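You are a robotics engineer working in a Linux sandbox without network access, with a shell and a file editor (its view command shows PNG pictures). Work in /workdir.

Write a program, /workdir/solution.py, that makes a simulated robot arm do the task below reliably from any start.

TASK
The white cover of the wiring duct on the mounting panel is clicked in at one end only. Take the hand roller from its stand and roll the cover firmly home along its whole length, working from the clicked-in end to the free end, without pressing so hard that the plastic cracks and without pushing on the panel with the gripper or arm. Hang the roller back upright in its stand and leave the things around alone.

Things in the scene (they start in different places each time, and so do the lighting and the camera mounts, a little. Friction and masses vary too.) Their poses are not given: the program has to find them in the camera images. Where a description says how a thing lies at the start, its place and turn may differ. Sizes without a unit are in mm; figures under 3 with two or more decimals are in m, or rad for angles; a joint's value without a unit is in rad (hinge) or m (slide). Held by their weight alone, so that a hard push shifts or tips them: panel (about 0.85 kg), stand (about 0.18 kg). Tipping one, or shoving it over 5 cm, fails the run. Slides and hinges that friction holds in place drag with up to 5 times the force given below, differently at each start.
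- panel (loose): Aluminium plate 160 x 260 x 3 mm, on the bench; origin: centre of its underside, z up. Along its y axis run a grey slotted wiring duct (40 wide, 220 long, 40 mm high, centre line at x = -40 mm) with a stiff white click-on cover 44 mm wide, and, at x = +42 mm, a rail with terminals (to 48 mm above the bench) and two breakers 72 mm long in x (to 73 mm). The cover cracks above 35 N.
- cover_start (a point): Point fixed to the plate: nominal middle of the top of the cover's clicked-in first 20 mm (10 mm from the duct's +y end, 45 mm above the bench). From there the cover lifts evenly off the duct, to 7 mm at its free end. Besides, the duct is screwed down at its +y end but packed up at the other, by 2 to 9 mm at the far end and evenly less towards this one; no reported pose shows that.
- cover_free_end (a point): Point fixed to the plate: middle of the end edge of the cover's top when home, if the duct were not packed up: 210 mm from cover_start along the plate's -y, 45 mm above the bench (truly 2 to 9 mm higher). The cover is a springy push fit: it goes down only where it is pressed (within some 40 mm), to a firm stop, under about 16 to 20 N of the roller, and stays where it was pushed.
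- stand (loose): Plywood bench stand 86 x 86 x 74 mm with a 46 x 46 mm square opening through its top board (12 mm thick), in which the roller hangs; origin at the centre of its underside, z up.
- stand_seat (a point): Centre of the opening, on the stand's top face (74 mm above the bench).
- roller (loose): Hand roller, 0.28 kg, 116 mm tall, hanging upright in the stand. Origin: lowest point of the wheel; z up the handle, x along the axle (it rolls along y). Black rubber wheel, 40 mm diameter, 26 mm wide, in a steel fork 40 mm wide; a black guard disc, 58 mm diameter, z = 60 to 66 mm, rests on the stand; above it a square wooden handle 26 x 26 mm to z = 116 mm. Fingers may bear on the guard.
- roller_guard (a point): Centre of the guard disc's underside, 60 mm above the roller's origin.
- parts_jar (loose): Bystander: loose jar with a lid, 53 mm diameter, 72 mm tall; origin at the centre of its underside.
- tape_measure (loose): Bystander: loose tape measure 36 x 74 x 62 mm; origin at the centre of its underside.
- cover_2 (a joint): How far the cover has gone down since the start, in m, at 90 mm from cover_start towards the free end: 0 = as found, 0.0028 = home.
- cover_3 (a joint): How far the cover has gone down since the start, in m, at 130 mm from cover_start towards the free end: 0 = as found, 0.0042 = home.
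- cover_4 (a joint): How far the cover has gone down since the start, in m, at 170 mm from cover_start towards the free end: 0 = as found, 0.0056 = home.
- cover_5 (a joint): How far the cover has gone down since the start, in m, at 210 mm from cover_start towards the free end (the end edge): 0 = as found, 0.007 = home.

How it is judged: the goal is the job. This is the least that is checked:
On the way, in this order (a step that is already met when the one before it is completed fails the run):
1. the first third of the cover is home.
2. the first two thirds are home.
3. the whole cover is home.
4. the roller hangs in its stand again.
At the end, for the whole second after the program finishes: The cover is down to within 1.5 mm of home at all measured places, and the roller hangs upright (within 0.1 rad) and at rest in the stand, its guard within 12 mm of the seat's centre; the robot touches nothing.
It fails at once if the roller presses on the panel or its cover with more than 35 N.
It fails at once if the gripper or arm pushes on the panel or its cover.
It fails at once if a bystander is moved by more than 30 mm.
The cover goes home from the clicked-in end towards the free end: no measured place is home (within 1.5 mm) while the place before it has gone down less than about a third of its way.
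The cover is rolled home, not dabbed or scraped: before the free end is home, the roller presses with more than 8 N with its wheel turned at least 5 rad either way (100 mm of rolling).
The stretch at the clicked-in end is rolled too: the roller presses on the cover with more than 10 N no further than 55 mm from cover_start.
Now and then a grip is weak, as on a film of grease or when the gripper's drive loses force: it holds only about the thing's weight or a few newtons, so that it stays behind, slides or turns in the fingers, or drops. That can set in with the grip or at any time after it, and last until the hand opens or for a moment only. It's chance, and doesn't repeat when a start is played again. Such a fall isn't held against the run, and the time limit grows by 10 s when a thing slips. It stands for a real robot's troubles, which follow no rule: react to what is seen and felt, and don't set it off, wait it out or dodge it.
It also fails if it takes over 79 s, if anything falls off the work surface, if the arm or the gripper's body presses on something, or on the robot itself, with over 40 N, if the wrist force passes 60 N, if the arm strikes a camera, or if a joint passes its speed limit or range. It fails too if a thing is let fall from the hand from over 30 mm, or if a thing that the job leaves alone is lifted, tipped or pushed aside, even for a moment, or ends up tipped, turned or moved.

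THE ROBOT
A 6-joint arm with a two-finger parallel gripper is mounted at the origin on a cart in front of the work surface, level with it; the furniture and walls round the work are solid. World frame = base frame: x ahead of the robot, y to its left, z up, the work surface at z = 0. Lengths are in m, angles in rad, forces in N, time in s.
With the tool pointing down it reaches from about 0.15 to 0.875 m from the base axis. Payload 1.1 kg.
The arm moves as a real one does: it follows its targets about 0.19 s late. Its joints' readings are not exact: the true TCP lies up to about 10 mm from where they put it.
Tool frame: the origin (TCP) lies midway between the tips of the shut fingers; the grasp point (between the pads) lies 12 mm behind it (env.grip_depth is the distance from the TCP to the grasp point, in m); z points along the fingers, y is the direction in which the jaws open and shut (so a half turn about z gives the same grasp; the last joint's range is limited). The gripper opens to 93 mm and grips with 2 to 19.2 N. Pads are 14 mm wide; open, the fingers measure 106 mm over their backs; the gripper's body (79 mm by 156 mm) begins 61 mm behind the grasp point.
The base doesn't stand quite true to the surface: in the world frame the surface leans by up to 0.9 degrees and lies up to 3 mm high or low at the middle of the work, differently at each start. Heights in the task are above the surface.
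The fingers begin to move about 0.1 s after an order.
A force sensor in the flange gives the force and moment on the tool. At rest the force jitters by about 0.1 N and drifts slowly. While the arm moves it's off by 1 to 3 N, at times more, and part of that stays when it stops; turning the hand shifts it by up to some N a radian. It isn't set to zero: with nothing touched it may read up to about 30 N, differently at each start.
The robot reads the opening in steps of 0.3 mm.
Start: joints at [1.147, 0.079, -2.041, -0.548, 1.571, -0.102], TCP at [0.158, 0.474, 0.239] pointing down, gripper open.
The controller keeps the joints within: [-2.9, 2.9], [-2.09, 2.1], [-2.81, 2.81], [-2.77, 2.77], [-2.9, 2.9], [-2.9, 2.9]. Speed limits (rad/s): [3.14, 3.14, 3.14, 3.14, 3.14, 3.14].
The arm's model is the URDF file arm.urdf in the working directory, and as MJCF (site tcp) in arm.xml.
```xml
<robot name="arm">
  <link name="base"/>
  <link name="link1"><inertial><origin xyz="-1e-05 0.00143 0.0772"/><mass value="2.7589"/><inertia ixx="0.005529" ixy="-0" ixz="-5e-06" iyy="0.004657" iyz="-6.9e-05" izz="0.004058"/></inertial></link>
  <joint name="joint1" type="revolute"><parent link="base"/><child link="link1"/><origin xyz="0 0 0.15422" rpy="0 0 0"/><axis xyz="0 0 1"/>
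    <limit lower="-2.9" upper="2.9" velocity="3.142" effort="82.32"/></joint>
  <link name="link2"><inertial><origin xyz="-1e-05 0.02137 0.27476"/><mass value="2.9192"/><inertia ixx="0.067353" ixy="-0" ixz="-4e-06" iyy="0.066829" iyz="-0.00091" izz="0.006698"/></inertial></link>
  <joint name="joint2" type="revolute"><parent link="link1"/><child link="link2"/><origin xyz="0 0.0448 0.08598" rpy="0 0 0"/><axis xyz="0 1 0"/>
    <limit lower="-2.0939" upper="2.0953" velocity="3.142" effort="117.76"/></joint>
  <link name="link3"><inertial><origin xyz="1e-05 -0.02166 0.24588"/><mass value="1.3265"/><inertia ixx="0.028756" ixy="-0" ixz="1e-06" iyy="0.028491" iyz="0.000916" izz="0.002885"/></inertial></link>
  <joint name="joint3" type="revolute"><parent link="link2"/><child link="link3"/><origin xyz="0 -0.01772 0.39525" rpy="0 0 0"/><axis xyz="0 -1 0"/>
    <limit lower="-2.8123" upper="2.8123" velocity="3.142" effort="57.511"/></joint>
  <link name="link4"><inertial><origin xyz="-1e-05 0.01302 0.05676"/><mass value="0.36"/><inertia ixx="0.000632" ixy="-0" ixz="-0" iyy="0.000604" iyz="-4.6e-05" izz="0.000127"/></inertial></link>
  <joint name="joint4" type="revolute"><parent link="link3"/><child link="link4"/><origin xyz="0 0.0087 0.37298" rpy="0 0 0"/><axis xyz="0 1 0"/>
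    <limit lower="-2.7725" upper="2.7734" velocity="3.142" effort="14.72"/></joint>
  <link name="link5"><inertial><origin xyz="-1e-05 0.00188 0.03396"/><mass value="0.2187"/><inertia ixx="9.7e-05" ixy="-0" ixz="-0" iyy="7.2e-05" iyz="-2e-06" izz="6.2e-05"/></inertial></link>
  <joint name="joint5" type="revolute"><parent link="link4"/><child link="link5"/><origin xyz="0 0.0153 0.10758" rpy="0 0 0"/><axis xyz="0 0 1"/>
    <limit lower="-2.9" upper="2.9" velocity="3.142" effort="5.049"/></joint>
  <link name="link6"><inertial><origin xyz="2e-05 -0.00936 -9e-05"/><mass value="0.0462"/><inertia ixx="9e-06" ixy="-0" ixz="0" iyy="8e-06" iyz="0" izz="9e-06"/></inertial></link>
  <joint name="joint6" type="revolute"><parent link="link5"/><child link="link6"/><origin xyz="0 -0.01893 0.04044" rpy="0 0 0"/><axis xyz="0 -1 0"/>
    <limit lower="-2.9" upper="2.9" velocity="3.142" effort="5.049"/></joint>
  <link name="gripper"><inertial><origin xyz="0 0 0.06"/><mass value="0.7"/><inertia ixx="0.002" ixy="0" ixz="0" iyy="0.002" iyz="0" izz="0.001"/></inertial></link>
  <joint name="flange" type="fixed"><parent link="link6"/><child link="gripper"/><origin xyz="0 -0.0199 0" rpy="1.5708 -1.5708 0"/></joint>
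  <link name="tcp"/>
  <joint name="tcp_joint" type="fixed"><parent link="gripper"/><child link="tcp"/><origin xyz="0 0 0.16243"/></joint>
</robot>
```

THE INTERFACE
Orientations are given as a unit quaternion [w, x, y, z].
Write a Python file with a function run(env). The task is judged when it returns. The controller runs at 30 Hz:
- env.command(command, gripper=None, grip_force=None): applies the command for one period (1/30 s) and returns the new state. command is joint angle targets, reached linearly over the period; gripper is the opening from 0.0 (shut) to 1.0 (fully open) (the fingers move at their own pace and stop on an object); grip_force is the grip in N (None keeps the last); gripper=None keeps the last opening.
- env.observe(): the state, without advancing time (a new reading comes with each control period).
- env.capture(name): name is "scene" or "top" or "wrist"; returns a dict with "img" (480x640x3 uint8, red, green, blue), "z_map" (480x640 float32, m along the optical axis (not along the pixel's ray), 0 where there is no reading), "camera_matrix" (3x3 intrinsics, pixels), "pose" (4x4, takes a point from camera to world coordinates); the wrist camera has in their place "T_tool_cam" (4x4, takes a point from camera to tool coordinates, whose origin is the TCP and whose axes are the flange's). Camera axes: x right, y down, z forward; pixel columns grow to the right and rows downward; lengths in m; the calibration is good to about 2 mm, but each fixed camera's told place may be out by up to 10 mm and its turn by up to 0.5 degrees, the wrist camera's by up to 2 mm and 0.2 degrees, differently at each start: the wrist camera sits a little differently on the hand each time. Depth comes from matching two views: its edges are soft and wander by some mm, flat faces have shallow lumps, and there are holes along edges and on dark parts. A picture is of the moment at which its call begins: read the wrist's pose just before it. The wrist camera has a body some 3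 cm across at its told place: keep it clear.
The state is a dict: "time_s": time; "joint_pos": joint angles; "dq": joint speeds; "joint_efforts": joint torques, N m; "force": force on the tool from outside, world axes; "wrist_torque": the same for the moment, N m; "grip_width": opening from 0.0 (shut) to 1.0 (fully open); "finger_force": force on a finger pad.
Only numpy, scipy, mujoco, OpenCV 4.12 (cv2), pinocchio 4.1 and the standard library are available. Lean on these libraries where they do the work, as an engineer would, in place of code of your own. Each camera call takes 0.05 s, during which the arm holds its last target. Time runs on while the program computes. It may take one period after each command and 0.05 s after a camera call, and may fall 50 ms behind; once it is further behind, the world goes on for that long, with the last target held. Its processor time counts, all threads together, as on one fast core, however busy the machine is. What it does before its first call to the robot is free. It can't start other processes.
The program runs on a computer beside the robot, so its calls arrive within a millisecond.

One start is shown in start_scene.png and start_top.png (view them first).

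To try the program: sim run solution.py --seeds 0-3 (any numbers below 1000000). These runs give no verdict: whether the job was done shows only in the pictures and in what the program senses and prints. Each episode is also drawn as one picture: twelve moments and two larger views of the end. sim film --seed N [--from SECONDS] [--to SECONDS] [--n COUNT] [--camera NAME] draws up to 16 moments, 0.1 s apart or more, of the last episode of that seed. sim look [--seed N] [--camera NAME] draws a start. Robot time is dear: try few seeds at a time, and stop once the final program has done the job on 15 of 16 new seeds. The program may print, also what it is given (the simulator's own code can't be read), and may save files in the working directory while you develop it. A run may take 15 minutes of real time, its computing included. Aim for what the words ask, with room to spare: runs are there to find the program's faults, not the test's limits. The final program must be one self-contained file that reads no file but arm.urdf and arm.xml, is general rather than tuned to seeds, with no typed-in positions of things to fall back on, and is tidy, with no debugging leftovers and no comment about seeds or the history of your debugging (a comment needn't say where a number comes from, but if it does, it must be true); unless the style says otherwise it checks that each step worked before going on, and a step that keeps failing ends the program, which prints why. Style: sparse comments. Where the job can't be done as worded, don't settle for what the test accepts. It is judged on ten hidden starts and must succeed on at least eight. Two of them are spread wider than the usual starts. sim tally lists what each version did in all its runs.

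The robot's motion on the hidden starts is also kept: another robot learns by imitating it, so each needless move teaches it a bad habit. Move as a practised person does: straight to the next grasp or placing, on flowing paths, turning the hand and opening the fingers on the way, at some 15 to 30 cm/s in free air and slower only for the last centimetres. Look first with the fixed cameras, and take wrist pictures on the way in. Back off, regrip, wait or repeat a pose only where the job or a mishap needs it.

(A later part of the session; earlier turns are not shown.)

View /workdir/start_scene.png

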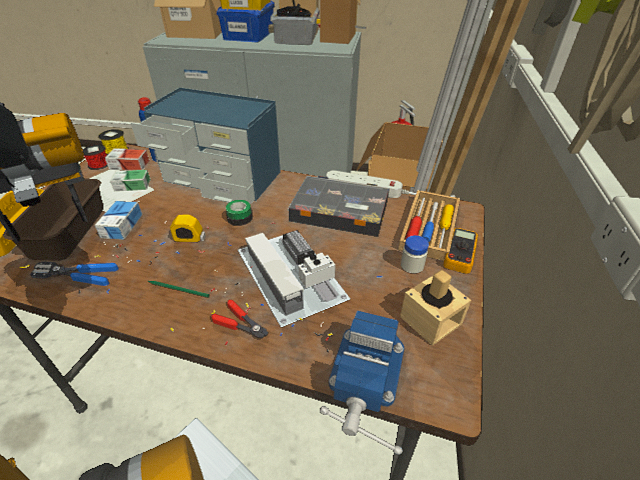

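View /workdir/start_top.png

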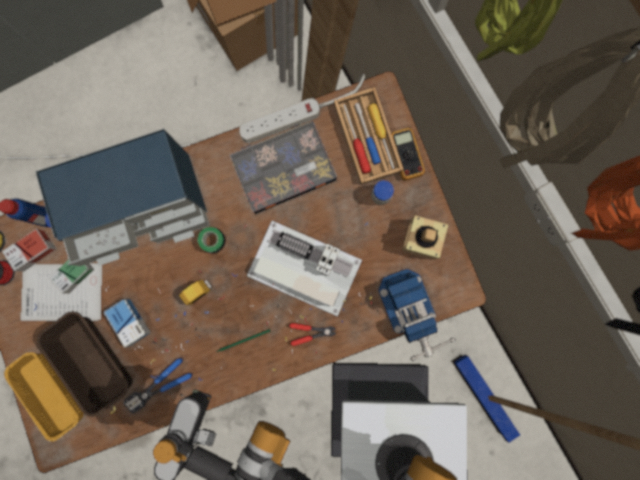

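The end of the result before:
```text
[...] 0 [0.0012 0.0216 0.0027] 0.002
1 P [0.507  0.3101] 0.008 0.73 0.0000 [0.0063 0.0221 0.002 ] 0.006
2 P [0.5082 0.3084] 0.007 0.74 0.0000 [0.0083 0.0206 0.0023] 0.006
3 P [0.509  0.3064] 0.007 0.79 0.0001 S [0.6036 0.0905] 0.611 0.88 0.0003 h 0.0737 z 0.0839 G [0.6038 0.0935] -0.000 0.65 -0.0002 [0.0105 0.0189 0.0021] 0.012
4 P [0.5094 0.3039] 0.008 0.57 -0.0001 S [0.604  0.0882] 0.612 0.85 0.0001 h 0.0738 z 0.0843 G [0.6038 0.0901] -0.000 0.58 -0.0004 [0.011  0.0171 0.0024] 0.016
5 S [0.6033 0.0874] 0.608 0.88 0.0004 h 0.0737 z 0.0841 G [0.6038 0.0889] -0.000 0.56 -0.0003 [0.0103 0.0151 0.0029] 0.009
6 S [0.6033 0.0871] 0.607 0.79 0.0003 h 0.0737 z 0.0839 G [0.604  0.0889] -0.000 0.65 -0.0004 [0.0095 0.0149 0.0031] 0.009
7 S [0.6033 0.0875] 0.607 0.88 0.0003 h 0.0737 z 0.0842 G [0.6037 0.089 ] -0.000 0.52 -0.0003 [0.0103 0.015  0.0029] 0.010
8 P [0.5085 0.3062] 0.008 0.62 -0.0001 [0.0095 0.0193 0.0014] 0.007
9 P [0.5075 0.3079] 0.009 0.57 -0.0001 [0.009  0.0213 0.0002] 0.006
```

```bash
cd /workdir; cat > solution.py <<'E'
"""Roll the wiring duct's cover home with the hand roller, then hang the roller back."""
import cv2
import mujoco
import numpy as np
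from scipy.spatial.transform import Rotation

cv2.setNumThreads(1)

DT = 1 / 30
UP = np.array([0.0, 0.0, 1.0])
FLIP = np.diag([1.0, -1.0, -1.0])
JAW_SPAN = 0.093
GRIP_FORCE = 19.2

STAND_SIDE, STAND_TOP = 0.086, 0.074
GUARD_RADIUS, GUARD_THICK, GUARD_TOP = 0.029, 0.006, 0.066
HANDLE_SIDE, ROLLER_TALL = 0.026, 0.116
PLATE_SIZE, PLATE_TOP = (0.16, 0.26), 0.003
COVER_START = np.array([-0.04, 0.10, 0.045])
COVER_LENGTH = 0.21

CELL = 0.005
GRID_ORIGIN, GRID_SHAPE = np.array([0.1, -0.7]), (160, 290)


class StepFailed(Exception):
    pass


def rot2(a):
    return np.array([[np.cos(a), -np.sin(a)], [np.sin(a), np.cos(a)]])


def wrap(a, period=2 * np.pi):
    return (a + period / 2) % period - period / 2


def unit(v):
    return v / np.linalg.norm(v)


def rotvec(R):
    return Rotation.from_matrix(R).as_rotvec()


def turned(r):
    return Rotation.from_rotvec(r).as_matrix()


class Placement:
    """A thing standing on the bench plane z = plane . (x, y, 1)."""

    def __init__(self, xy, yaw, plane):
        self.xy, self.yaw, self.plane = xy, yaw, plane
        z = unit(np.r_[-plane[:2], 1.0])
        y = unit(np.cross(z, [np.cos(yaw), np.sin(yaw), 0.0]))
        self.R = np.column_stack([np.cross(y, z), y, z])
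        self.origin = np.r_[xy, xy @ plane[:2] + plane[2]]

    def point(self, local):
        return self.origin + np.asarray(local) @ self.R.T

    def local(self, points):
        return (points - self.origin) @ self.R

    def moved(self, dx, dy, dyaw=0.0, dz=0.0):
        return Placement(self.point([dx, dy, 0])[:2], self.yaw + dyaw, self.plane + [0, 0, dz])


class View:
    def __init__(self, shot, pose):
        self.img, self.depth, self.K = shot["img"], shot["z_map"], shot["camera_matrix"]
        self.pose = pose

    def cloud(self, step):
        z = self.depth[::step, ::step]
        v, u = np.nonzero(z > 0)
        rays = (np.column_stack([u, v]) * step - self.K[:2, 2]) / np.diag(self.K)[:2]
        points = np.column_stack([rays, np.ones(len(u))]) * z[v, u, None]
        return points @ self.pose[:3, :3].T + self.pose[:3, 3]

    def sample(self, points):
        """Colour at a 2-d array of points, and how far behind them the seen surface lies."""
        c = (points - self.pose[:3, 3]) @ self.pose[:3, :3]
        uv = (c[..., :2] / c[..., 2:] * np.diag(self.K)[:2] + self.K[:2, 2]).astype(np.float32)
        colour = cv2.remap(self.img, uv, None, cv2.INTER_LINEAR, borderMode=cv2.BORDER_REPLICATE)
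        depth = cv2.remap(self.depth, uv, None, cv2.INTER_NEAREST, borderValue=0)
        return colour.astype(np.float32), np.where(depth > 0, depth - c[..., 2], np.nan)


def bench_plane(points):
    reach = np.hypot(points[:, 0], points[:, 1])
    points = points[(abs(points[:, 2]) < 0.035) & (reach > 0.3) & (reach < 0.9)]
    if len(points) < 100:
        raise StepFailed("the bench is not in view")
    A = np.column_stack([points[:, :2], np.ones(len(points))])
    plane = np.array([0, 0, np.median(points[:, 2])])
    for tolerance in (0.015, 0.008, 0.005, 0.003):
        near = abs(A @ plane - points[:, 2]) < tolerance
        plane = np.linalg.lstsq(A[near], points[near, 2], rcond=None)[0]
    return plane


def height_map(points, plane):
    height = points[:, 2] - points[:, :2] @ plane[:2] - plane[2]
    ij = np.round((points[:, :2] - GRID_ORIGIN) / CELL).astype(int)
    keep = (ij >= 0).all(1) & (ij < GRID_SHAPE).all(1) & (height > -0.03)
    index = np.ravel_multi_index(ij[keep].T, GRID_SHAPE)
    total, count = (np.bincount(index, w, np.prod(GRID_SHAPE)).reshape(GRID_SHAPE).astype(np.float32)
                    for w in (np.clip(height[keep], 0, 0.16), None))
    around = cv2.blur(total, (3, 3)) / np.maximum(cv2.blur(count, (3, 3)), 1e-3)
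    return np.where(count > 0, total / np.maximum(count, 1), around)


def box(x, y, w, l, cx=0.0, cy=0.0):
    return (abs(x - cx) < w / 2) & (abs(y - cy) < l / 2)


def panel_relief(x, y):
    duct = 0.048 * box(x, y, 0.044, 0.22, -0.04)
    terminals = 0.042 * box(x, y, 0.045, 0.09, 0.042, 0.045)
    breakers = 0.062 * box(x, y, 0.072, 0.036, 0.042, -0.048)
    return PLATE_TOP + duct + terminals + breakers, box(x, y, *PLATE_SIZE)


def stand_relief(x, y):
    handle = (ROLLER_TALL - GUARD_TOP) * box(x, y, HANDLE_SIDE, HANDLE_SIDE)
    return STAND_TOP * box(x, y, STAND_SIDE, STAND_SIDE) + handle, box(x, y, 0.116, 0.116)


def match_relief(heights, plane, relief, radius, yaws):
    half = int(radius / CELL)
    x, y = np.mgrid[-half:half + 1, -half:half + 1] * CELL
    fits = []
    for yaw in yaws:
        shape, mask = relief(x * np.cos(yaw) + y * np.sin(yaw), y * np.cos(yaw) - x * np.sin(yaw))
        shape = cv2.GaussianBlur(shape.astype(np.float32), (3, 3), 0)
        errors = cv2.matchTemplate(heights, shape, cv2.TM_SQDIFF, mask=mask.astype(np.float32))
        error, _, (j, i), _ = cv2.minMaxLoc(errors)
        fits.append((error / mask.sum(), i + half, j + half, yaw))
    error, i, j, yaw = min(fits)
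    return Placement(GRID_ORIGIN + np.array([i, j]) * CELL, yaw, plane), np.sqrt(error)


def rectangle(w, l, z, step):
    points, normals = [], []
    for nx, ny, half, span in ((1, 0, w / 2, l), (-1, 0, w / 2, l), (0, 1, l / 2, w), (0, -1, l / 2, w)):
        for t in np.linspace(-0.45, 0.45, int(span / step)) * span:
            points.append((nx * half - ny * t, ny * half + nx * t, z))
            normals.append((nx, ny, 0.0))
    return np.array(points), np.array(normals)


def circle(radius, z):
    a = np.linspace(0, 2 * np.pi, 48, endpoint=False)
    normals = np.column_stack([np.cos(a), np.sin(a), 0 * a])
    return radius * normals + z * UP, normals


PLATE_EDGE = rectangle(*PLATE_SIZE, PLATE_TOP, 0.01)
STAND_EDGE = rectangle(STAND_SIDE, STAND_SIDE, STAND_TOP, 0.005)
GUARD_EDGE = circle(GUARD_RADIUS, STAND_TOP + GUARD_THICK - 0.001)


def edge_strength(view, place, outline, offsets, sign):
    points, normals = outline
    colour, behind = view.sample(place.point(points[:, None] + offsets[:, None] * normals[:, None]))
    level = np.log(colour + 12)
    strength = np.zeros(level.shape[:2], np.float32)
    strength[:, 1:-1] = np.maximum(sign * (level[:, :-2] - level[:, 2:]), 0).mean(2)
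    hidden = cv2.dilate((behind < -0.022).astype(np.uint8), np.ones((1, 7), np.uint8))
    return cv2.GaussianBlur(strength, (5, 1), 0) * (hidden == 0)


def fit_outline(view, place, outline, reach, turn, res, sign=1):
    """Slide and turn an outline onto the picture's edges (sign 1: brighter inside).

    Returns the new placement and the share of the outline that found an edge."""
    points, normals = outline
    A = np.column_stack([normals[:, :2], np.cross(points, normals)[:, 2]])
    rows, lever = np.arange(len(A)), abs(A[:, 2]).max()

    half = int((1.42 * reach + turn * lever) / res) + 3
    strength = edge_strength(view, place, outline, np.arange(-half, half + 1) * res, sign)
    votes = cv2.GaussianBlur(np.minimum(strength / 0.1, 1), (5, 1), 0)
    slides = np.arange(-reach, reach, 2 * res)
    count = int(turn * lever / (3 * res))
    turns = np.arange(-count, count + 1) * turn / max(count, 1)
    trials = np.stack(np.meshgrid(slides, slides, turns), -1).reshape(-1, 3)
    index = (trials @ A.T / res + half + 0.5 + rows * votes.shape[1]).astype(np.int32)
    place = place.moved(*trials[votes.ravel()[index].sum(1).argmax()])

    strength = edge_strength(view, place, outline, np.arange(-8, 9) * res, sign)
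    k = strength[:, 3:-3].argmax(1) + 3
    a, b, c = strength[rows, k - 1], strength[rows, k], strength[rows, k + 1]
    found = (b > 0.04) & (b >= a) & (b >= c)
    miss = (k - 8 + 0.5 * (a - c) / np.minimum(a - 2 * b + c, -1e-6)) * res * found
    x = np.zeros(3)
    for _ in range(6):
        w = found / (1 + ((miss - A @ x) / res) ** 2)
        x = np.linalg.solve(A.T @ (w[:, None] * A) + np.diag([1e-2, 1e-2, 1e-6]), A.T @ (w * miss))
    return place.moved(*x), np.mean(found & (abs(miss - A @ x) < 2 * res))


def refit_panel(view, panel, reach):
    panel = Placement(panel.xy, panel.yaw, bench_plane(view.cloud(5)))
    return fit_outline(view, panel, PLATE_EDGE, reach, 0.05, 0.0007)


def refit_stand(view, stand, reach):
    points = view.cloud(4)
    stand = Placement(stand.xy, stand.yaw, bench_plane(points))
    stand, support = fit_outline(view, stand, STAND_EDGE, reach, 0.12, 0.0005)
    x, y, z = stand.local(points).T
    board = box(x, y, 0.076, 0.076) & (np.hypot(x, y) > 0.033) & (abs(z - STAND_TOP) < 0.005)
    if board.sum() < 20:
        return stand, 0.0
    return stand.moved(0, 0, dz=np.median(z[board]) - STAND_TOP), support


def ease(u, ramp):
    """Share of a move done at time share u: cosine ramps either side of a steady speed."""
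    u = np.clip(u, 0, 1)
    if u > 0.5:
        return 1 - ease(1 - u, ramp)
    if u < ramp:
        return (u - ramp / np.pi * np.sin(np.pi * u / ramp)) / (2 - 2 * ramp)
    return (u - ramp / 2) / (1 - ramp)


class Arm:
    """Tool motion as a sum of smooth strokes; overlapping them rounds the corners."""

    def __init__(self, env):
        self.env = env
        self.model = mujoco.MjModel.from_xml_path("arm.xml")
        self.data = mujoco.MjData(self.model)
        self.state = env.observe()
        self.q = self.state["joint_pos"].copy()
        self.p, self.R = self.forward(self.q)
        self.strokes = []
        self.clock = self.owed = 0.0
        self.opening = None
        self.forces = [self.state["force"]]

    def forward(self, q):
        self.data.qpos[:] = q
        mujoco.mj_kinematics(self.model, self.data)
        return self.data.site_xpos[0].copy(), self.data.site_xmat[0].reshape(3, 3).copy()

    def inverse(self, p, R, q):
        J = np.zeros((6, 6))
        for _ in range(20):
            p_now, R_now = self.forward(q)
            error = np.r_[p - p_now, rotvec(R @ R_now.T)]
            if abs(error).max() < 1e-5:
                return q
            mujoco.mj_comPos(self.model, self.data)
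            mujoco.mj_jacSite(self.model, self.data, J[:3], J[3:], 0)
            q = q + np.clip(np.linalg.solve(J.T @ J + 1e-5 * np.eye(6), J.T @ error), -0.4, 0.4)
            q = np.clip(q, *(self.model.jnt_range * 0.98).T)
        return None

    def tool(self):
        return self.forward(self.state["joint_pos"])

    def force(self, ticks=1):
        return np.mean(self.forces[-ticks:], axis=0)

    def width(self):
        return self.state["grip_width"] * JAW_SPAN

    def target(self, when):
        p, R = self.p, self.R
        for shift, turn, start, duration, ramp in self.strokes:
            share = ease((when - start) / duration, ramp)
            p, R = p + share * shift, turned(share * turn) @ R
        return p, R

    def goal(self):
        return self.target(np.inf)

    def remaining(self):
        return max([start + duration - self.clock for _, _, start, duration, _ in self.strokes] + [0.0])

    def stroke(self, p=None, R=None, speed=0.26, ramp=0.45, overlap=np.inf, duration=None):
        """Add a move to (p, R) that begins `overlap` seconds before the moves so far end."""
        p_end, R_end = self.goal()
        shift = np.zeros(3) if p is None else p - p_end
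        turn = np.zeros(3) if R is None else rotvec(R @ R_end.T)
        if duration is None:
            duration = max(np.linalg.norm(shift) / speed, np.linalg.norm(turn) / 1.2, ramp) + ramp
        start = self.clock + max(self.remaining() - overlap, 0.0)
        self.strokes.append((shift, turn, start, duration, min(ramp / duration, 0.5)))

    def halt(self):
        self.p, self.R = self.target(self.clock)
        self.strokes = []

    def tick(self):
        # Time lost to a picture is made up over the next ticks, so the pace stays even.
        extra = min(self.owed, DT / 2)
        self.clock += DT + extra
        if self.remaining() == 0:
            self.halt()
        q = self.inverse(*self.target(self.clock), self.q)
        if q is None:
            raise StepFailed("a pose is out of the arm's reach")
        self.q = self.q + np.clip(q - self.q, -2.5 * DT, 2.5 * DT)
        before = self.state["time_s"]
        opening = None if self.opening is None else self.opening / JAW_SPAN
        self.state = self.env.command(self.q, opening, GRIP_FORCE)
        self.owed = np.clip(self.owed - extra + self.state["time_s"] - before - DT, 0, 0.08)
        self.forces.append(self.state["force"])

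    def run(self, leave=0.0):
        while self.remaining() > leave:
            self.tick()

    def wait(self, seconds):
        for _ in range(round(seconds / DT)):
            self.tick()

    def look(self, camera="wrist"):
        if camera != "wrist":
            shot = self.env.capture(camera)
            return View(shot, shot["pose"])
        tool = np.eye(4)
        tool[:3, 3], tool[:3, :3] = self.forward(self.env.observe()["joint_pos"])
        shot = self.env.capture(camera)
        return View(shot, tool @ shot["T_tool_cam"])
E
cp solution.py dev/base.py
cat > dev/rec.py <<'E'

import pickle as _pk, os as _os
class _Rec:
    def __init__(s,env): s.env=env; s.log=[]; s.shots=[]; s.grip_depth=env.grip_depth
    def observe(s): return s.env.observe()
    def command(s,q,g=None,f=None):
        r=s.env.command(q,g,f); s.log.append((r,np.array(q),g)); return r
    def capture(s,n):
        st=s.env.observe(); c=s.env.capture(n); s.shots.append((n,st,c)); return c
_run=run
def run(env):
    r=_Rec(env)
    try: _run(r)
    finally:
        name='/workdir/data/r_%d.pkl'%int(abs(r.log[0][0]['force'][0])*1e6); print('SAVED',name)
        _pk.dump(dict(log=r.log,shots=r.shots),open(name,'wb'))
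E
cat > dev/go.sh <<'E'
#!/bin/bash
# go.sh program seeds [extra]
cd /workdir; cat $1 $3 dev/rec.py > dev/trial.py; sim run dev/trial.py --seeds $2 > /tmp/o 2>&1; grep -v -e SAVED -e 'printed:' /tmp/o
python3 - <<'P'
import re,os
for b in re.split(r'(?m)^seed ',open('/tmp/o').read())[1:]:
    m=re.search(r'SAVED (\S+)',b)
    if m: os.rename(m.group(1),'/workdir/data/run%s.pkl'%re.match(r'\d+',b).group(0))
P
E
chmod +x dev/go.sh
cat > dev/e1.py <<'E'
def run(env):
    arm=Arm(env);top=arm.look('top');arm.look('scene');pts=top.cloud(1);plane=bench_plane(pts[::7]);H=height_map(pts,plane)
    panel,_=match_relief(H,plane,panel_relief,.155,np.radians(np.arange(-180,180,6)))
    stand,_=match_relief(H,plane,stand_relief,.085,np.radians(np.arange(-45,45,6)))
    panel,_=fit_outline(top,panel,PLATE_EDGE,.012,.1,.001);stand,_=fit_outline(top,stand,STAND_EDGE,.012,.2,.001)
    arm.opening=.045
    arm.stroke(stand.point([0,0,.18]),stand.R@FLIP);arm.run(.4)
    stand,s=refit_stand(arm.look(),stand,.025);print(s)
    arm.stroke(stand.point([0,0,.15]),stand.R@FLIP);arm.run();arm.wait(.3)
    v=arm.look();stand,s=refit_stand(v,stand,.008);g,s2=fit_outline(v,stand,GUARD_EDGE,.006,0,.0005,-1);print(s,s2,stand.local(g.origin))
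    arm.stroke(g.point([0,0,.085]),stand.R@FLIP);arm.run();arm.opening=.034;arm.wait(.5);f0=arm.force(5)
    for i in range(100):
        arm.p=arm.p-UP*.003*DT;arm.tick()
        if (arm.force()-f0)[2]>5:break
    print('touch',g.local(arm.tool()[0]),g.local(arm.p),arm.state['time_s'])
    arm.wait(.5);arm.look()
    arm.stroke(arm.tool()[0]+UP*.0003,ramp=.1);arm.opening=0;arm.wait(1);arm.look();seat=arm.goal()
    arm.stroke(arm.goal()[0]+stand.R[:,2]*.09);arm.run();arm.wait(.4);arm.look();arm.look('scene')
    arm.stroke(panel.point(COVER_START+UP*.1),panel.R@FLIP);arm.run();arm.wait(.3)
    panel,s=refit_panel(arm.look(),panel,.02);print(s)
    arm.stroke(panel.point(COVER_START+UP*.07),panel.R@FLIP);arm.run();arm.wait(.5);f0=arm.force(5);arm.look()
    for i in range(200):
        arm.p=arm.p-UP*.003*DT;arm.tick()
        if (arm.force()-f0)[2]>14:break
    print('press',panel.local(arm.tool()[0]),panel.local(arm.p),arm.state['time_s'])
    arm.wait(2);arm.look()
    arm.p=arm.p+UP*.0005;arm.wait(1.5)
    arm.stroke(arm.p+UP*.06);arm.run();arm.look()
E
dev/go.sh solution.py 0 dev/e1.py
cat > dev/show.py <<'E'
import sys;sys.path.insert(0,'/workdir')
import pickle,numpy as np,mujoco,cv2
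np.set_printoptions(precision=2,suppress=True,linewidth=170)
m=mujoco.MjModel.from_xml_path('/workdir/arm.xml');dd=mujoco.MjData(m)
def fk(q):
    dd.qpos[:]=q;mujoco.mj_kinematics(m,dd);T=np.eye(4);T[:3,3]=dd.site_xpos[0];T[:3,:3]=dd.site_xmat[0].reshape(3,3);return T
def load(s): return pickle.load(open(f'/workdir/data/run{s}.pkl','rb'))
def sheet(ims,n=3,name='a'):
    ims=list(ims)+[ims[0]*0]*(-len(ims)%n);cv2.imwrite(f'/workdir/pics/{name}.png',np.vstack([np.hstack(ims[i:i+n]) for i in range(0,len(ims),n)]))
if __name__=='__main__':
    d=load(sys.argv[1]);a,b,k=float(sys.argv[2]),float(sys.argv[3]),int(sys.argv[4])
    L=[l for l in d['log'] if a<=l[0]['time_s']<=b];f0=L[0][0]['force'];t0=L[0][0]['wrist_torque']
    for s,q,g in L[::k]:
        p=fk(s['joint_pos'])[:3,3]*1e3;print('%.2f'%s['time_s'],p,fk(q)[:3,3]*1e3-p,s['force']-f0,s['wrist_torque']-t0,'%.1f %.1f'%(s['grip_width']*93,s['finger_force']))
E
python3 dev/show.py 0 5 30 4; cd dev; python3 -c "
from show import *
d=load(0);sheet([c['img'][...,::-1] for n,s,c in d['shots'][3:]])"
```

View /workdir/pics/a.png

```text
seed 0: ran (23.7 s, 0.23 s of it while the program computed)
  peaks (forces smoothed over 0.04 s; joint_speed as a share of its limit): {'wrist_N': 14.48, 'joint_speed': 0.29}
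    0.8970588235294118
    0.7352941176470589 0.5416666666666666 [1.41211141e-03 1.14615080e-03 2.79327346e-19]
    touch [ 0.000298   -0.00032498  0.07801461] [-1.38484598e-04 -4.98216398e-05  7.66012894e-02] 8.0333
    0.5595238095238095
    press [-0.03900064  0.10218131  0.1091053 ] [-0.04009208  0.09978143  0.10480276] 17.9
seed 0 drawn, picture: /workdir/pics/film_18_0.png
1 run
5.00 [604.09  88.66  95.75] [-0.17  0.04 -0.66] [0. 0. 0.] [0. 0. 0.] 34.5 0.0
5.13 [604.06  88.7   95.5 ] [-0.14 -0.   -0.42] [-0.25 -0.27 -0.14] [ 0.01 -0.01  0.01] 34.0 0.0
5.27 [604.    88.71  95.31] [-0.08 -0.   -0.32] [ 0.21 -0.38  0.13] [ 0.   -0.01 -0.01] 34.0 0.0
5.40 [603.98  88.71  95.13] [-0.06 -0.01 -0.55] [-0.16  0.11 -0.26] [0.   0.   0.01] 34.0 0.0
5.53 [603.95  88.71  94.76] [-0.02 -0.   -0.58] [ 0.14 -0.4  -0.23] [-0.   -0.01  0.  ] 34.0 0.0
5.67 [603.93  88.71  94.34] [-0.01 -0.01 -0.56] [ 0.18 -0.22  0.37] [ 0.   -0.02  0.01] 34.0 0.0
5.80 [603.92  88.71  93.94] [-0.   -0.01 -0.55] [ 0.11 -0.1  -0.14] [ 0.01 -0.02 -0.01] 34.0 0.0
5.93 [603.92  88.71  93.54] [-0.   -0.   -0.55] [ 0.42  0.16 -0.12] [-0.01 -0.02  0.01] 34.0 0.0
6.07 [603.92  88.71  93.14] [-0.   -0.   -0.55] [0.29 0.07 0.28] [ 0.01 -0.03  0.01] 34.0 0.0
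6.20 [603.92  88.71  92.74] [-0.   -0.   -0.55] [0.39 0.08 0.03] [ 0.03 -0.02  0.01] 34.0 0.0
6.33 [603.92  88.71  92.34] [-0.   -0.   -0.56] [ 0.42 -0.07 -0.17] [ 0.01 -0.03 -0.01] 34.0 0.0
6.47 [603.92  88.71  91.94] [ 0.   -0.01 -0.56] [0.15 0.05 0.16] [ 0.01 -0.02 -0.  ] 34.0 0.0
6.60 [603.92  88.7   91.54] [-0.   -0.   -0.56] [ 0.35 -0.12  0.11] [ 0.   -0.03 -0.  ] 34.0 0.0
6.73 [603.92  88.71  91.14] [-0.   -0.   -0.56] [0.53 0.09 0.23] [ 0.03 -0.03  0.  ] 34.0 0.0
6.87 [603.92  88.71  90.74] [ 0.   -0.   -0.55] [ 0.08  0.36 -0.08] [ 0.02 -0.02 -0.01] 34.0 0.0
7.00 [603.92  88.71  90.34] [ 0.   -0.   -0.55] [0.04 0.7  0.02] [ 0.03 -0.01 -0.01] 34.0 0.0
7.13 [603.92  88.71  89.94] [-0.   -0.01 -0.56] [-0.21  0.36  0.03] [ 0.03 -0.   -0.01] 34.0 0.0
7.27 [603.92  88.69  89.54] [-0.    0.02 -0.55] [-0.21  0.56 -0.15] [ 0.02 -0.03 -0.01] 34.0 0.0
7.40 [603.92  88.69  89.14] [-0.    0.02 -0.55] [0.26 0.12 0.16] [ 0.02 -0.02  0.01] 34.0 0.0
7.53 [603.92  88.68  88.74] [-0.    0.02 -0.55] [ 0.5   0.31 -0.13] [ 0.01 -0.04 -0.01] 34.0 0.0
7.67 [603.92  88.68  88.34] [-0.    0.02 -0.55] [ 0.57  0.42 -0.54] [ 0.03 -0.04  0.  ] 34.0 0.0
7.80 [604.04  88.69  88.18] [-0.12  0.02 -0.8 ] [-0.14  0.56  1.35] [-0.03  0.13 -0.02] 34.0 0.8
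7.93 [604.26  88.7   88.14] [-0.33  0.01 -1.15] [-0.73  0.43  3.23] [-0.03  0.24 -0.  ] 34.0 1.7
8.07 [604.48  88.71  88.1 ] [-0.56 -0.01 -1.41] [-1.74  0.21  5.78] [-0.04  0.36 -0.  ] 34.0 2.9
8.20 [604.65  88.72  88.08] [-0.73 -0.02 -1.4 ] [-1.77  0.03  6.58] [-0.05  0.42 -0.  ] 34.0 3.3
8.33 [604.7   88.72  88.08] [-0.77 -0.02 -1.39] [-1.91 -0.35  6.74] [-0.05  0.43  0.01] 34.0 3.4
8.47 [604.7   88.72  88.08] [-0.78 -0.02 -1.39] [-2.28  0.03  7.1 ] [-0.05  0.45  0.  ] 34.0 3.4
8.65 [604.7   88.72  88.08] [-0.52 -0.01 -0.82] [-2.04 -0.15  6.84] [-0.04  0.45  0.02] 34.0 3.4
8.78 [604.79  89.12  88.13] [-0.09 -0.4   0.24] [1.74 1.28 3.56] [ 0.14 -0.2  -0.01] 26.0 20.4
8.92 [604.76  89.11  88.13] [-0.06 -0.38  0.24] [1.83 1.01 3.02] [ 0.12 -0.31 -0.01] 26.0 20.5
9.05 [604.74  89.09  88.14] [-0.04 -0.37  0.23] [1.89 0.9  2.95] [ 0.14 -0.34  0.  ] 26.0 20.7
9.18 [604.72  89.08  88.13] [-0.02 -0.36  0.24] [1.64 1.15 3.4 ] [ 0.18 -0.33 -0.  ] 26.0 20.7
9.32 [604.71  89.07  88.13] [-0.01 -0.35  0.24] [1.82 1.29 3.34] [ 0.2  -0.33 -0.01] 26.0 20.7
9.45 [604.7   89.07  88.13] [-0.   -0.34  0.24] [1.87 1.44 3.59] [ 0.21 -0.33  0.  ] 26.0 20.8
9.58 [604.7   89.06  88.13] [ 0.   -0.33  0.24] [1.85 1.45 3.87] [ 0.23 -0.34  0.  ] 26.0 20.8
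9.77 [604.67  89.03  88.13] [-0.02 -0.37  4.86] [1.49 1.62 4.46] [ 0.22 -0.33 -0.01] 26.0 20.9
9.90 [602.62  88.64  89.02] [ 1.88 -0.2  19.55] [-0.33  0.46 -3.5 ] [ 0.02  0.01 -0.01] 26.0 20.3
10.03 [601.74  88.23 100.25] [ 2.51 -0.15 33.16] [ 0.15  1.71 -5.17] [ 0.01  0.01 -0.01] 26.0 20.3
10.17 [602.73  87.94 122.5 ] [ 1.26 -0.21 35.73] [-0.31  1.2  -3.78] [ 0.01 -0.04 -0.01] 26.0 20.3
10.30 [603.04  87.65 146.67] [ 0.79 -0.14 27.12] [ 0.54 -0.45 -2.07] [ 0.02 -0.03 -0.01] 26.0 20.3
10.43 [603.16  87.42 165.33] [ 0.64  0.02 12.93] [ 0.68  0.17 -2.7 ] [-0.01 -0.03  0.01] 26.0 20.3
10.57 [603.35  87.39 174.36] [0.44 0.05 4.  ] [ 0.08 -0.42 -2.51] [-0.   -0.03 -0.01] 26.0 20.3
10.70 [603.26  87.36 176.57] [0.53 0.07 1.79] [ 0.84 -0.07 -2.62] [ 0.02 -0.02  0.  ] 26.0 20.3
10.83 [603.39  87.38 177.29] [0.4  0.06 1.07] [ 0.12 -0.15 -2.66] [ 0.02 -0.02  0.01] 26.0 20.3
11.07 [603.65  87.41 178.02] [-0.1   0.58  0.3 ] [ 0.36  0.28 -3.06] [ 0.   -0.04 -0.01] 26.0 20.3
11.20 [603.65  87.7  178.39] [-7.45 17.27 -1.39] [-0.03 -0.34 -3.58] [-0.07 -0.02  0.01] 26.0 20.3
11.33 [599.46  98.55 178.12] [-15.11  33.79  -3.25] [-0.17 -1.48 -2.91] [-0.08 -0.05  0.01] 26.0 20.3
11.47 [589.65 121.88 176.31] [-19.03  42.16  -3.91] [ 0.64 -1.75 -4.46] [-0.07 -0.02 -0.  ] 26.0 20.3
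11.60 [577.18 151.47 174.14] [-20.32  44.33  -4.2 ] [ 0.38 -1.65 -2.31] [-0.05 -0.01  0.02] 26.0 20.3
11.73 [563.81 182.82 171.79] [-20.69  44.72  -4.32] [ 3.02 -3.42 -2.11] [-0.07 -0.03 -0.  ] 26.0 20.3
11.87 [550.16 214.51 169.52] [-20.79  44.78  -4.52] [ 0.26 -2.95 -2.95] [-0.08 -0.02  0.01] 26.0 20.3
12.00 [536.72 246.37 168.65] [-21.11  44.69  -6.12] [ 2.88 -4.14 -3.35] [-0.1  -0.04  0.01] 26.0 20.3
12.13 [521.97 277.72 165.29] [-20.1   45.09  -5.23] [ 2.55 -3.99 -3.71] [-0.13 -0.    0.  ] 26.0 20.3
12.27 [508.25 309.43 162.79] [-20.13  45.12  -5.2 ] [ 1.98 -3.6  -3.33] [-0.13 -0.    0.03] 26.0 20.3
12.40 [494.8  341.21 160.54] [-19.11  42.04  -5.18] [ 1.45 -4.06 -4.1 ] [-0.16  0.01  0.02] 26.0 20.3
12.53 [482.   370.58 158.26] [-13.6   29.48  -4.21] [ 2.59 -2.66 -2.1 ] [-0.13  0.    0.02] 26.0 20.3
12.67 [472.63 391.25 156.46] [-6.02 12.98 -2.73] [ 1.94 -5.72 -3.26] [-0.14  0.04  0.02] 26.0 20.3
12.80 [468.39 400.51 155.5 ] [-1.8   3.75 -1.77] [ 3.11 -5.07 -2.74] [-0.14 -0.    0.01] 26.0 20.3
12.93 [467.36 402.91 154.67] [-0.77  1.36 -0.94] [ 3.04 -6.24 -2.66] [-0.18  0.01  0.03] 26.0 20.3
13.12 [466.99 403.7  154.08] [-0.41  0.57 -0.35] [ 3.44 -6.28 -2.48] [-0.19 -0.02  0.02] 26.0 20.3
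13.25 [466.79 403.96 153.81] [-0.27  0.38 -2.19] [ 3.28 -6.38 -2.35] [-0.2  -0.    0.03] 26.0 20.3
13.38 [467.22 404.56 152.95] [-0.88 -0.04 -6.61] [ 3.17 -6.12 -2.55] [-0.19  0.02  0.01] 26.0 20.3
13.52 [467.13 404.78 148.78] [-1.04 -0.01 -9.85] [ 2.42 -4.85 -1.92] [-0.18  0.02  0.03] 26.0 20.3
13.65 [466.46 404.78 141.69] [-0.58  0.22 -9.4 ] [ 2.6  -6.09 -2.98] [-0.21  0.03  0.03] 26.0 20.3
13.78 [466.   404.87 134.78] [-0.24  0.26 -6.08] [ 3.16 -5.54 -2.06] [-0.17  0.02  0.02] 26.0 20.3
13.92 [465.76 404.98 130.24] [-0.03  0.17 -2.28] [ 2.23 -5.78 -2.45] [-0.2   0.04  0.03] 26.0 20.3
14.05 [465.76 405.1  128.58] [-0.03  0.04 -0.62] [ 2.36 -5.08 -2.3 ] [-0.18  0.03  0.02] 26.0 20.3
14.18 [465.82 405.19 128.29] [-0.08 -0.04 -0.33] [ 2.77 -5.39 -2.06] [-0.18  0.03  0.02] 26.0 20.3
14.32 [465.8  405.19 128.17] [-0.06 -0.04 -0.21] [ 2.44 -5.25 -1.99] [-0.17  0.04  0.02] 26.0 20.3
14.45 [465.77 405.17 128.07] [-0.04 -0.02 -0.11] [ 2.47 -5.57 -2.13] [-0.18  0.03  0.02] 26.0 20.3
14.63 [465.76 405.17 127.98] [-0.02 -0.02 -0.42] [ 2.57 -5.85 -2.26] [-0.19  0.03  0.02] 26.0 20.3
14.77 [465.75 405.16 127.7 ] [-0.02 -0.01 -0.54] [ 2.91 -5.38 -2.16] [-0.19  0.03  0.01] 26.0 20.3
14.90 [465.74 405.15 127.3 ] [-0.   -0.   -0.54] [ 2.54 -5.79 -2.25] [-0.2   0.04  0.02] 26.0 20.3
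15.03 [465.74 405.15 126.91] [-0.    0.   -0.54] [ 2.87 -5.77 -2.22] [-0.18  0.01  0.01] 26.0 20.3
15.17 [465.74 405.15 126.51] [ 0.   -0.   -0.55] [ 2.34 -5.57 -2.09] [-0.19  0.03  0.01] 26.0 20.3
15.30 [465.74 405.15 126.12] [-0.    0.   -0.55] [ 2.85 -5.87 -2.26] [-0.21  0.03  0.01] 26.0 20.3
15.43 [465.74 405.15 125.71] [-0.    0.   -0.55] [ 2.69 -5.79 -2.3 ] [-0.21  0.03  0.02] 26.0 20.3
15.57 [465.74 405.15 125.32] [ 0.   -0.   -0.56] [ 2.87 -5.95 -2.34] [-0.21  0.04  0.03] 26.0 20.3
15.70 [465.74 405.15 124.92] [-0.    0.   -0.55] [ 2.92 -5.8  -2.19] [-0.19  0.03  0.03] 26.0 20.3
15.83 [465.74 405.15 124.52] [-0.    0.   -0.56] [ 3.04 -5.52 -2.28] [-0.2   0.04  0.01] 26.0 20.3
15.97 [465.74 405.15 124.12] [ 0.   -0.   -0.56] [ 3.04 -5.4  -2.52] [-0.2   0.02  0.02] 26.0 20.3
16.10 [465.74 405.15 123.72] [-0.    0.   -0.55] [ 3.35 -5.36 -2.13] [-0.19  0.03  0.04] 26.0 20.3
16.23 [465.74 405.15 123.32] [-0.    0.   -0.56] [ 2.97 -5.36 -2.42] [-0.19  0.03  0.02] 26.0 20.3
16.37 [465.74 405.15 122.92] [-0.   -0.   -0.56] [ 2.73 -5.77 -2.08] [-0.19  0.02  0.03] 26.0 20.3
16.50 [465.74 405.15 122.53] [-0.01 -0.01 -0.56] [ 2.89 -5.45 -2.17] [-0.21  0.03  0.02] 26.0 20.3
16.63 [465.87 405.35 122.49] [-0.13 -0.2  -0.92] [ 2.31 -5.66 -0.72] [-0.19  0.16  0.02] 26.0 20.5
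16.77 [465.99 405.52 122.44] [-0.26 -0.37 -1.27] [ 1.55 -5.72  0.69] [-0.2   0.29  0.03] 26.0 20.7
16.90 [466.04 405.81 122.38] [-0.31 -0.66 -1.62] [ 1.73 -5.46  2.75] [-0.2   0.4   0.03] 26.0 21.0
17.03 [466.19 405.99 122.32] [-0.45 -0.84 -1.96] [ 0.79 -5.91  5.28] [-0.2   0.52  0.02] 26.0 21.1
17.17 [466.33 406.17 122.28] [-0.59 -1.02 -2.31] [ 0.25 -5.91  6.92] [-0.21  0.65  0.01] 26.0 21.3
17.30 [466.44 406.36 122.25] [-0.7  -1.21 -2.69] [-0.41 -6.17  7.69] [-0.2   0.75  0.01] 26.0 21.4
17.43 [466.5  406.61 122.22] [-0.76 -1.46 -3.06] [-0.48 -6.36  8.41] [-0.22  0.83  0.03] 26.0 21.6
17.57 [466.55 406.89 122.19] [-0.81 -1.74 -3.43] [-1.05 -6.16  8.82] [-0.23  0.92  0.05] 26.0 21.7
17.70 [466.63 407.13 122.16] [-0.89 -1.98 -3.8 ] [-1.48 -6.36 10.26] [-0.23  1.    0.03] 26.0 21.8
17.83 [466.71 407.37 122.14] [-0.97 -2.22 -4.18] [-2.08 -5.97 11.19] [-0.21  1.06  0.04] 26.0 22.1
17.97 [466.8  407.59 122.11] [-1.07 -2.44 -4.35] [-2.24 -6.35 12.54] [-0.2   1.14  0.03] 26.0 22.2
18.10 [466.88 407.72 122.1 ] [-1.14 -2.58 -4.34] [-1.82 -6.32 12.92] [-0.21  1.14  0.05] 26.0 22.2
18.23 [466.89 407.76 122.1 ] [-1.15 -2.61 -4.34] [-2.04 -6.5  13.15] [-0.2   1.15  0.05] 26.0 22.2
18.37 [466.89 407.77 122.1 ] [-1.15 -2.62 -4.34] [-2.2  -6.33 13.11] [-0.2   1.16  0.05] 26.0 22.2
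18.50 [466.89 407.78 122.1 ] [-1.15 -2.63 -4.34] [-2.15 -6.51 13.2 ] [-0.2   1.15  0.04] 26.0 22.2
18.63 [466.89 407.78 122.1 ] [-1.15 -2.63 -4.34] [-1.87 -6.44 12.71] [-0.21  1.17  0.04] 26.0 22.2
18.77 [466.89 407.78 122.1 ] [-1.15 -2.63 -4.34] [-2.24 -6.22 13.01] [-0.21  1.15  0.03] 26.0 22.2
18.90 [466.89 407.78 122.1 ] [-1.15 -2.63 -4.34] [-2.09 -6.3  12.9 ] [-0.2   1.15  0.03] 26.0 22.2
19.03 [466.89 407.78 122.1 ] [-1.15 -2.63 -4.34] [-2.09 -6.36 12.89] [-0.19  1.15  0.03] 26.0 22.2
19.17 [466.89 407.78 122.1 ] [-1.15 -2.63 -4.34] [-1.72 -6.05 13.04] [-0.21  1.16  0.03] 26.0 22.2
19.30 [466.89 407.78 122.1 ] [-1.15 -2.63 -4.34] [-2.24 -6.29 13.15] [-0.19  1.16  0.04] 26.0 22.2
19.43 [466.89 407.78 122.1 ] [-1.15 -2.63 -4.34] [-2.05 -6.07 13.36] [-0.2   1.15  0.04] 26.0 22.2
19.57 [466.89 407.78 122.1 ] [-1.16 -2.63 -4.34] [-2.   -6.48 13.39] [-0.19  1.16  0.04] 26.0 22.2
19.70 [466.89 407.78 122.1 ] [-1.15 -2.63 -4.34] [-1.87 -6.21 12.63] [-0.2   1.16  0.04] 26.0 22.2
19.83 [466.89 407.78 122.1 ] [-1.15 -2.63 -4.34] [-1.94 -6.09 13.17] [-0.2   1.15  0.03] 26.0 22.2
20.02 [466.89 407.78 122.1 ] [-1.16 -2.63 -3.84] [-1.97 -6.13 13.02] [-0.2   1.14  0.06] 26.0 22.2
20.15 [466.89 407.78 122.1 ] [-1.15 -2.63 -3.84] [-1.75 -6.49 13.24] [-0.22  1.16  0.04] 26.0 22.2
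20.28 [466.89 407.78 122.1 ] [-1.16 -2.63 -3.84] [-2.26 -6.42 13.22] [-0.21  1.16  0.05] 26.0 22.2
20.42 [466.89 407.78 122.1 ] [-1.15 -2.63 -3.84] [-2.08 -6.26 13.25] [-0.19  1.16  0.03] 26.0 22.2
20.55 [466.89 407.78 122.1 ] [-1.16 -2.63 -3.84] [-2.14 -6.27 12.98] [-0.21  1.17  0.05] 26.0 22.2
20.68 [466.89 407.78 122.1 ] [-1.15 -2.63 -3.83] [-1.87 -6.44 13.39] [-0.19  1.16  0.04] 26.0 22.2
20.82 [466.89 407.78 122.1 ] [-1.15 -2.63 -3.84] [-1.81 -6.2  13.16] [-0.19  1.15  0.04] 26.0 22.2
20.95 [466.89 407.78 122.1 ] [-1.16 -2.63 -3.84] [-1.89 -6.   13.28] [-0.2   1.15  0.03] 26.0 22.2
21.08 [466.89 407.78 122.1 ] [-1.15 -2.63 -3.84] [-2.05 -6.41 13.  ] [-0.19  1.17  0.06] 26.0 22.2
21.22 [466.89 407.78 122.1 ] [-1.15 -2.63 -3.84] [-1.67 -6.37 13.23] [-0.19  1.15  0.04] 26.0 22.2
21.35 [466.89 407.78 122.1 ] [-1.15 -2.63 -3.84] [-2.03 -6.41 12.99] [-0.2   1.16  0.04] 26.0 22.2
21.48 [466.89 407.78 122.1 ] [-1.16 -2.63 -3.82] [-1.95 -6.2  13.22] [-0.2   1.17  0.03] 26.0 22.2
21.62 [466.89 407.78 122.1 ] [-1.15 -2.63 -1.49] [-1.96 -6.03 13.17] [-0.19  1.14  0.05] 26.0 22.2
21.75 [466.37 407.31 122.2 ] [-0.64 -2.17  7.82] [ 0.93 -3.91  8.02] [-0.    0.52  0.02] 26.0 21.4
21.88 [463.82 404.41 123.57] [ 1.91  0.74 22.51] [ 3.35 -6.19 -2.88] [-0.24 -0.02  0.02] 26.0 20.2
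22.02 [463.95 404.6  137.11] [ 1.79  0.55 25.91] [ 3.19 -5.31 -3.64] [-0.18  0.01  0.02] 26.0 20.2
22.15 [465.31 405.32 155.66] [ 0.42 -0.17 18.7 ] [ 2.96 -5.39 -3.48] [-0.2   0.02  0.02] 26.0 20.2
22.28 [465.78 405.38 169.34] [-0.04 -0.23  8.77] [ 2.85 -5.46 -2.69] [-0.19  0.03  0.02] 26.0 20.2
```

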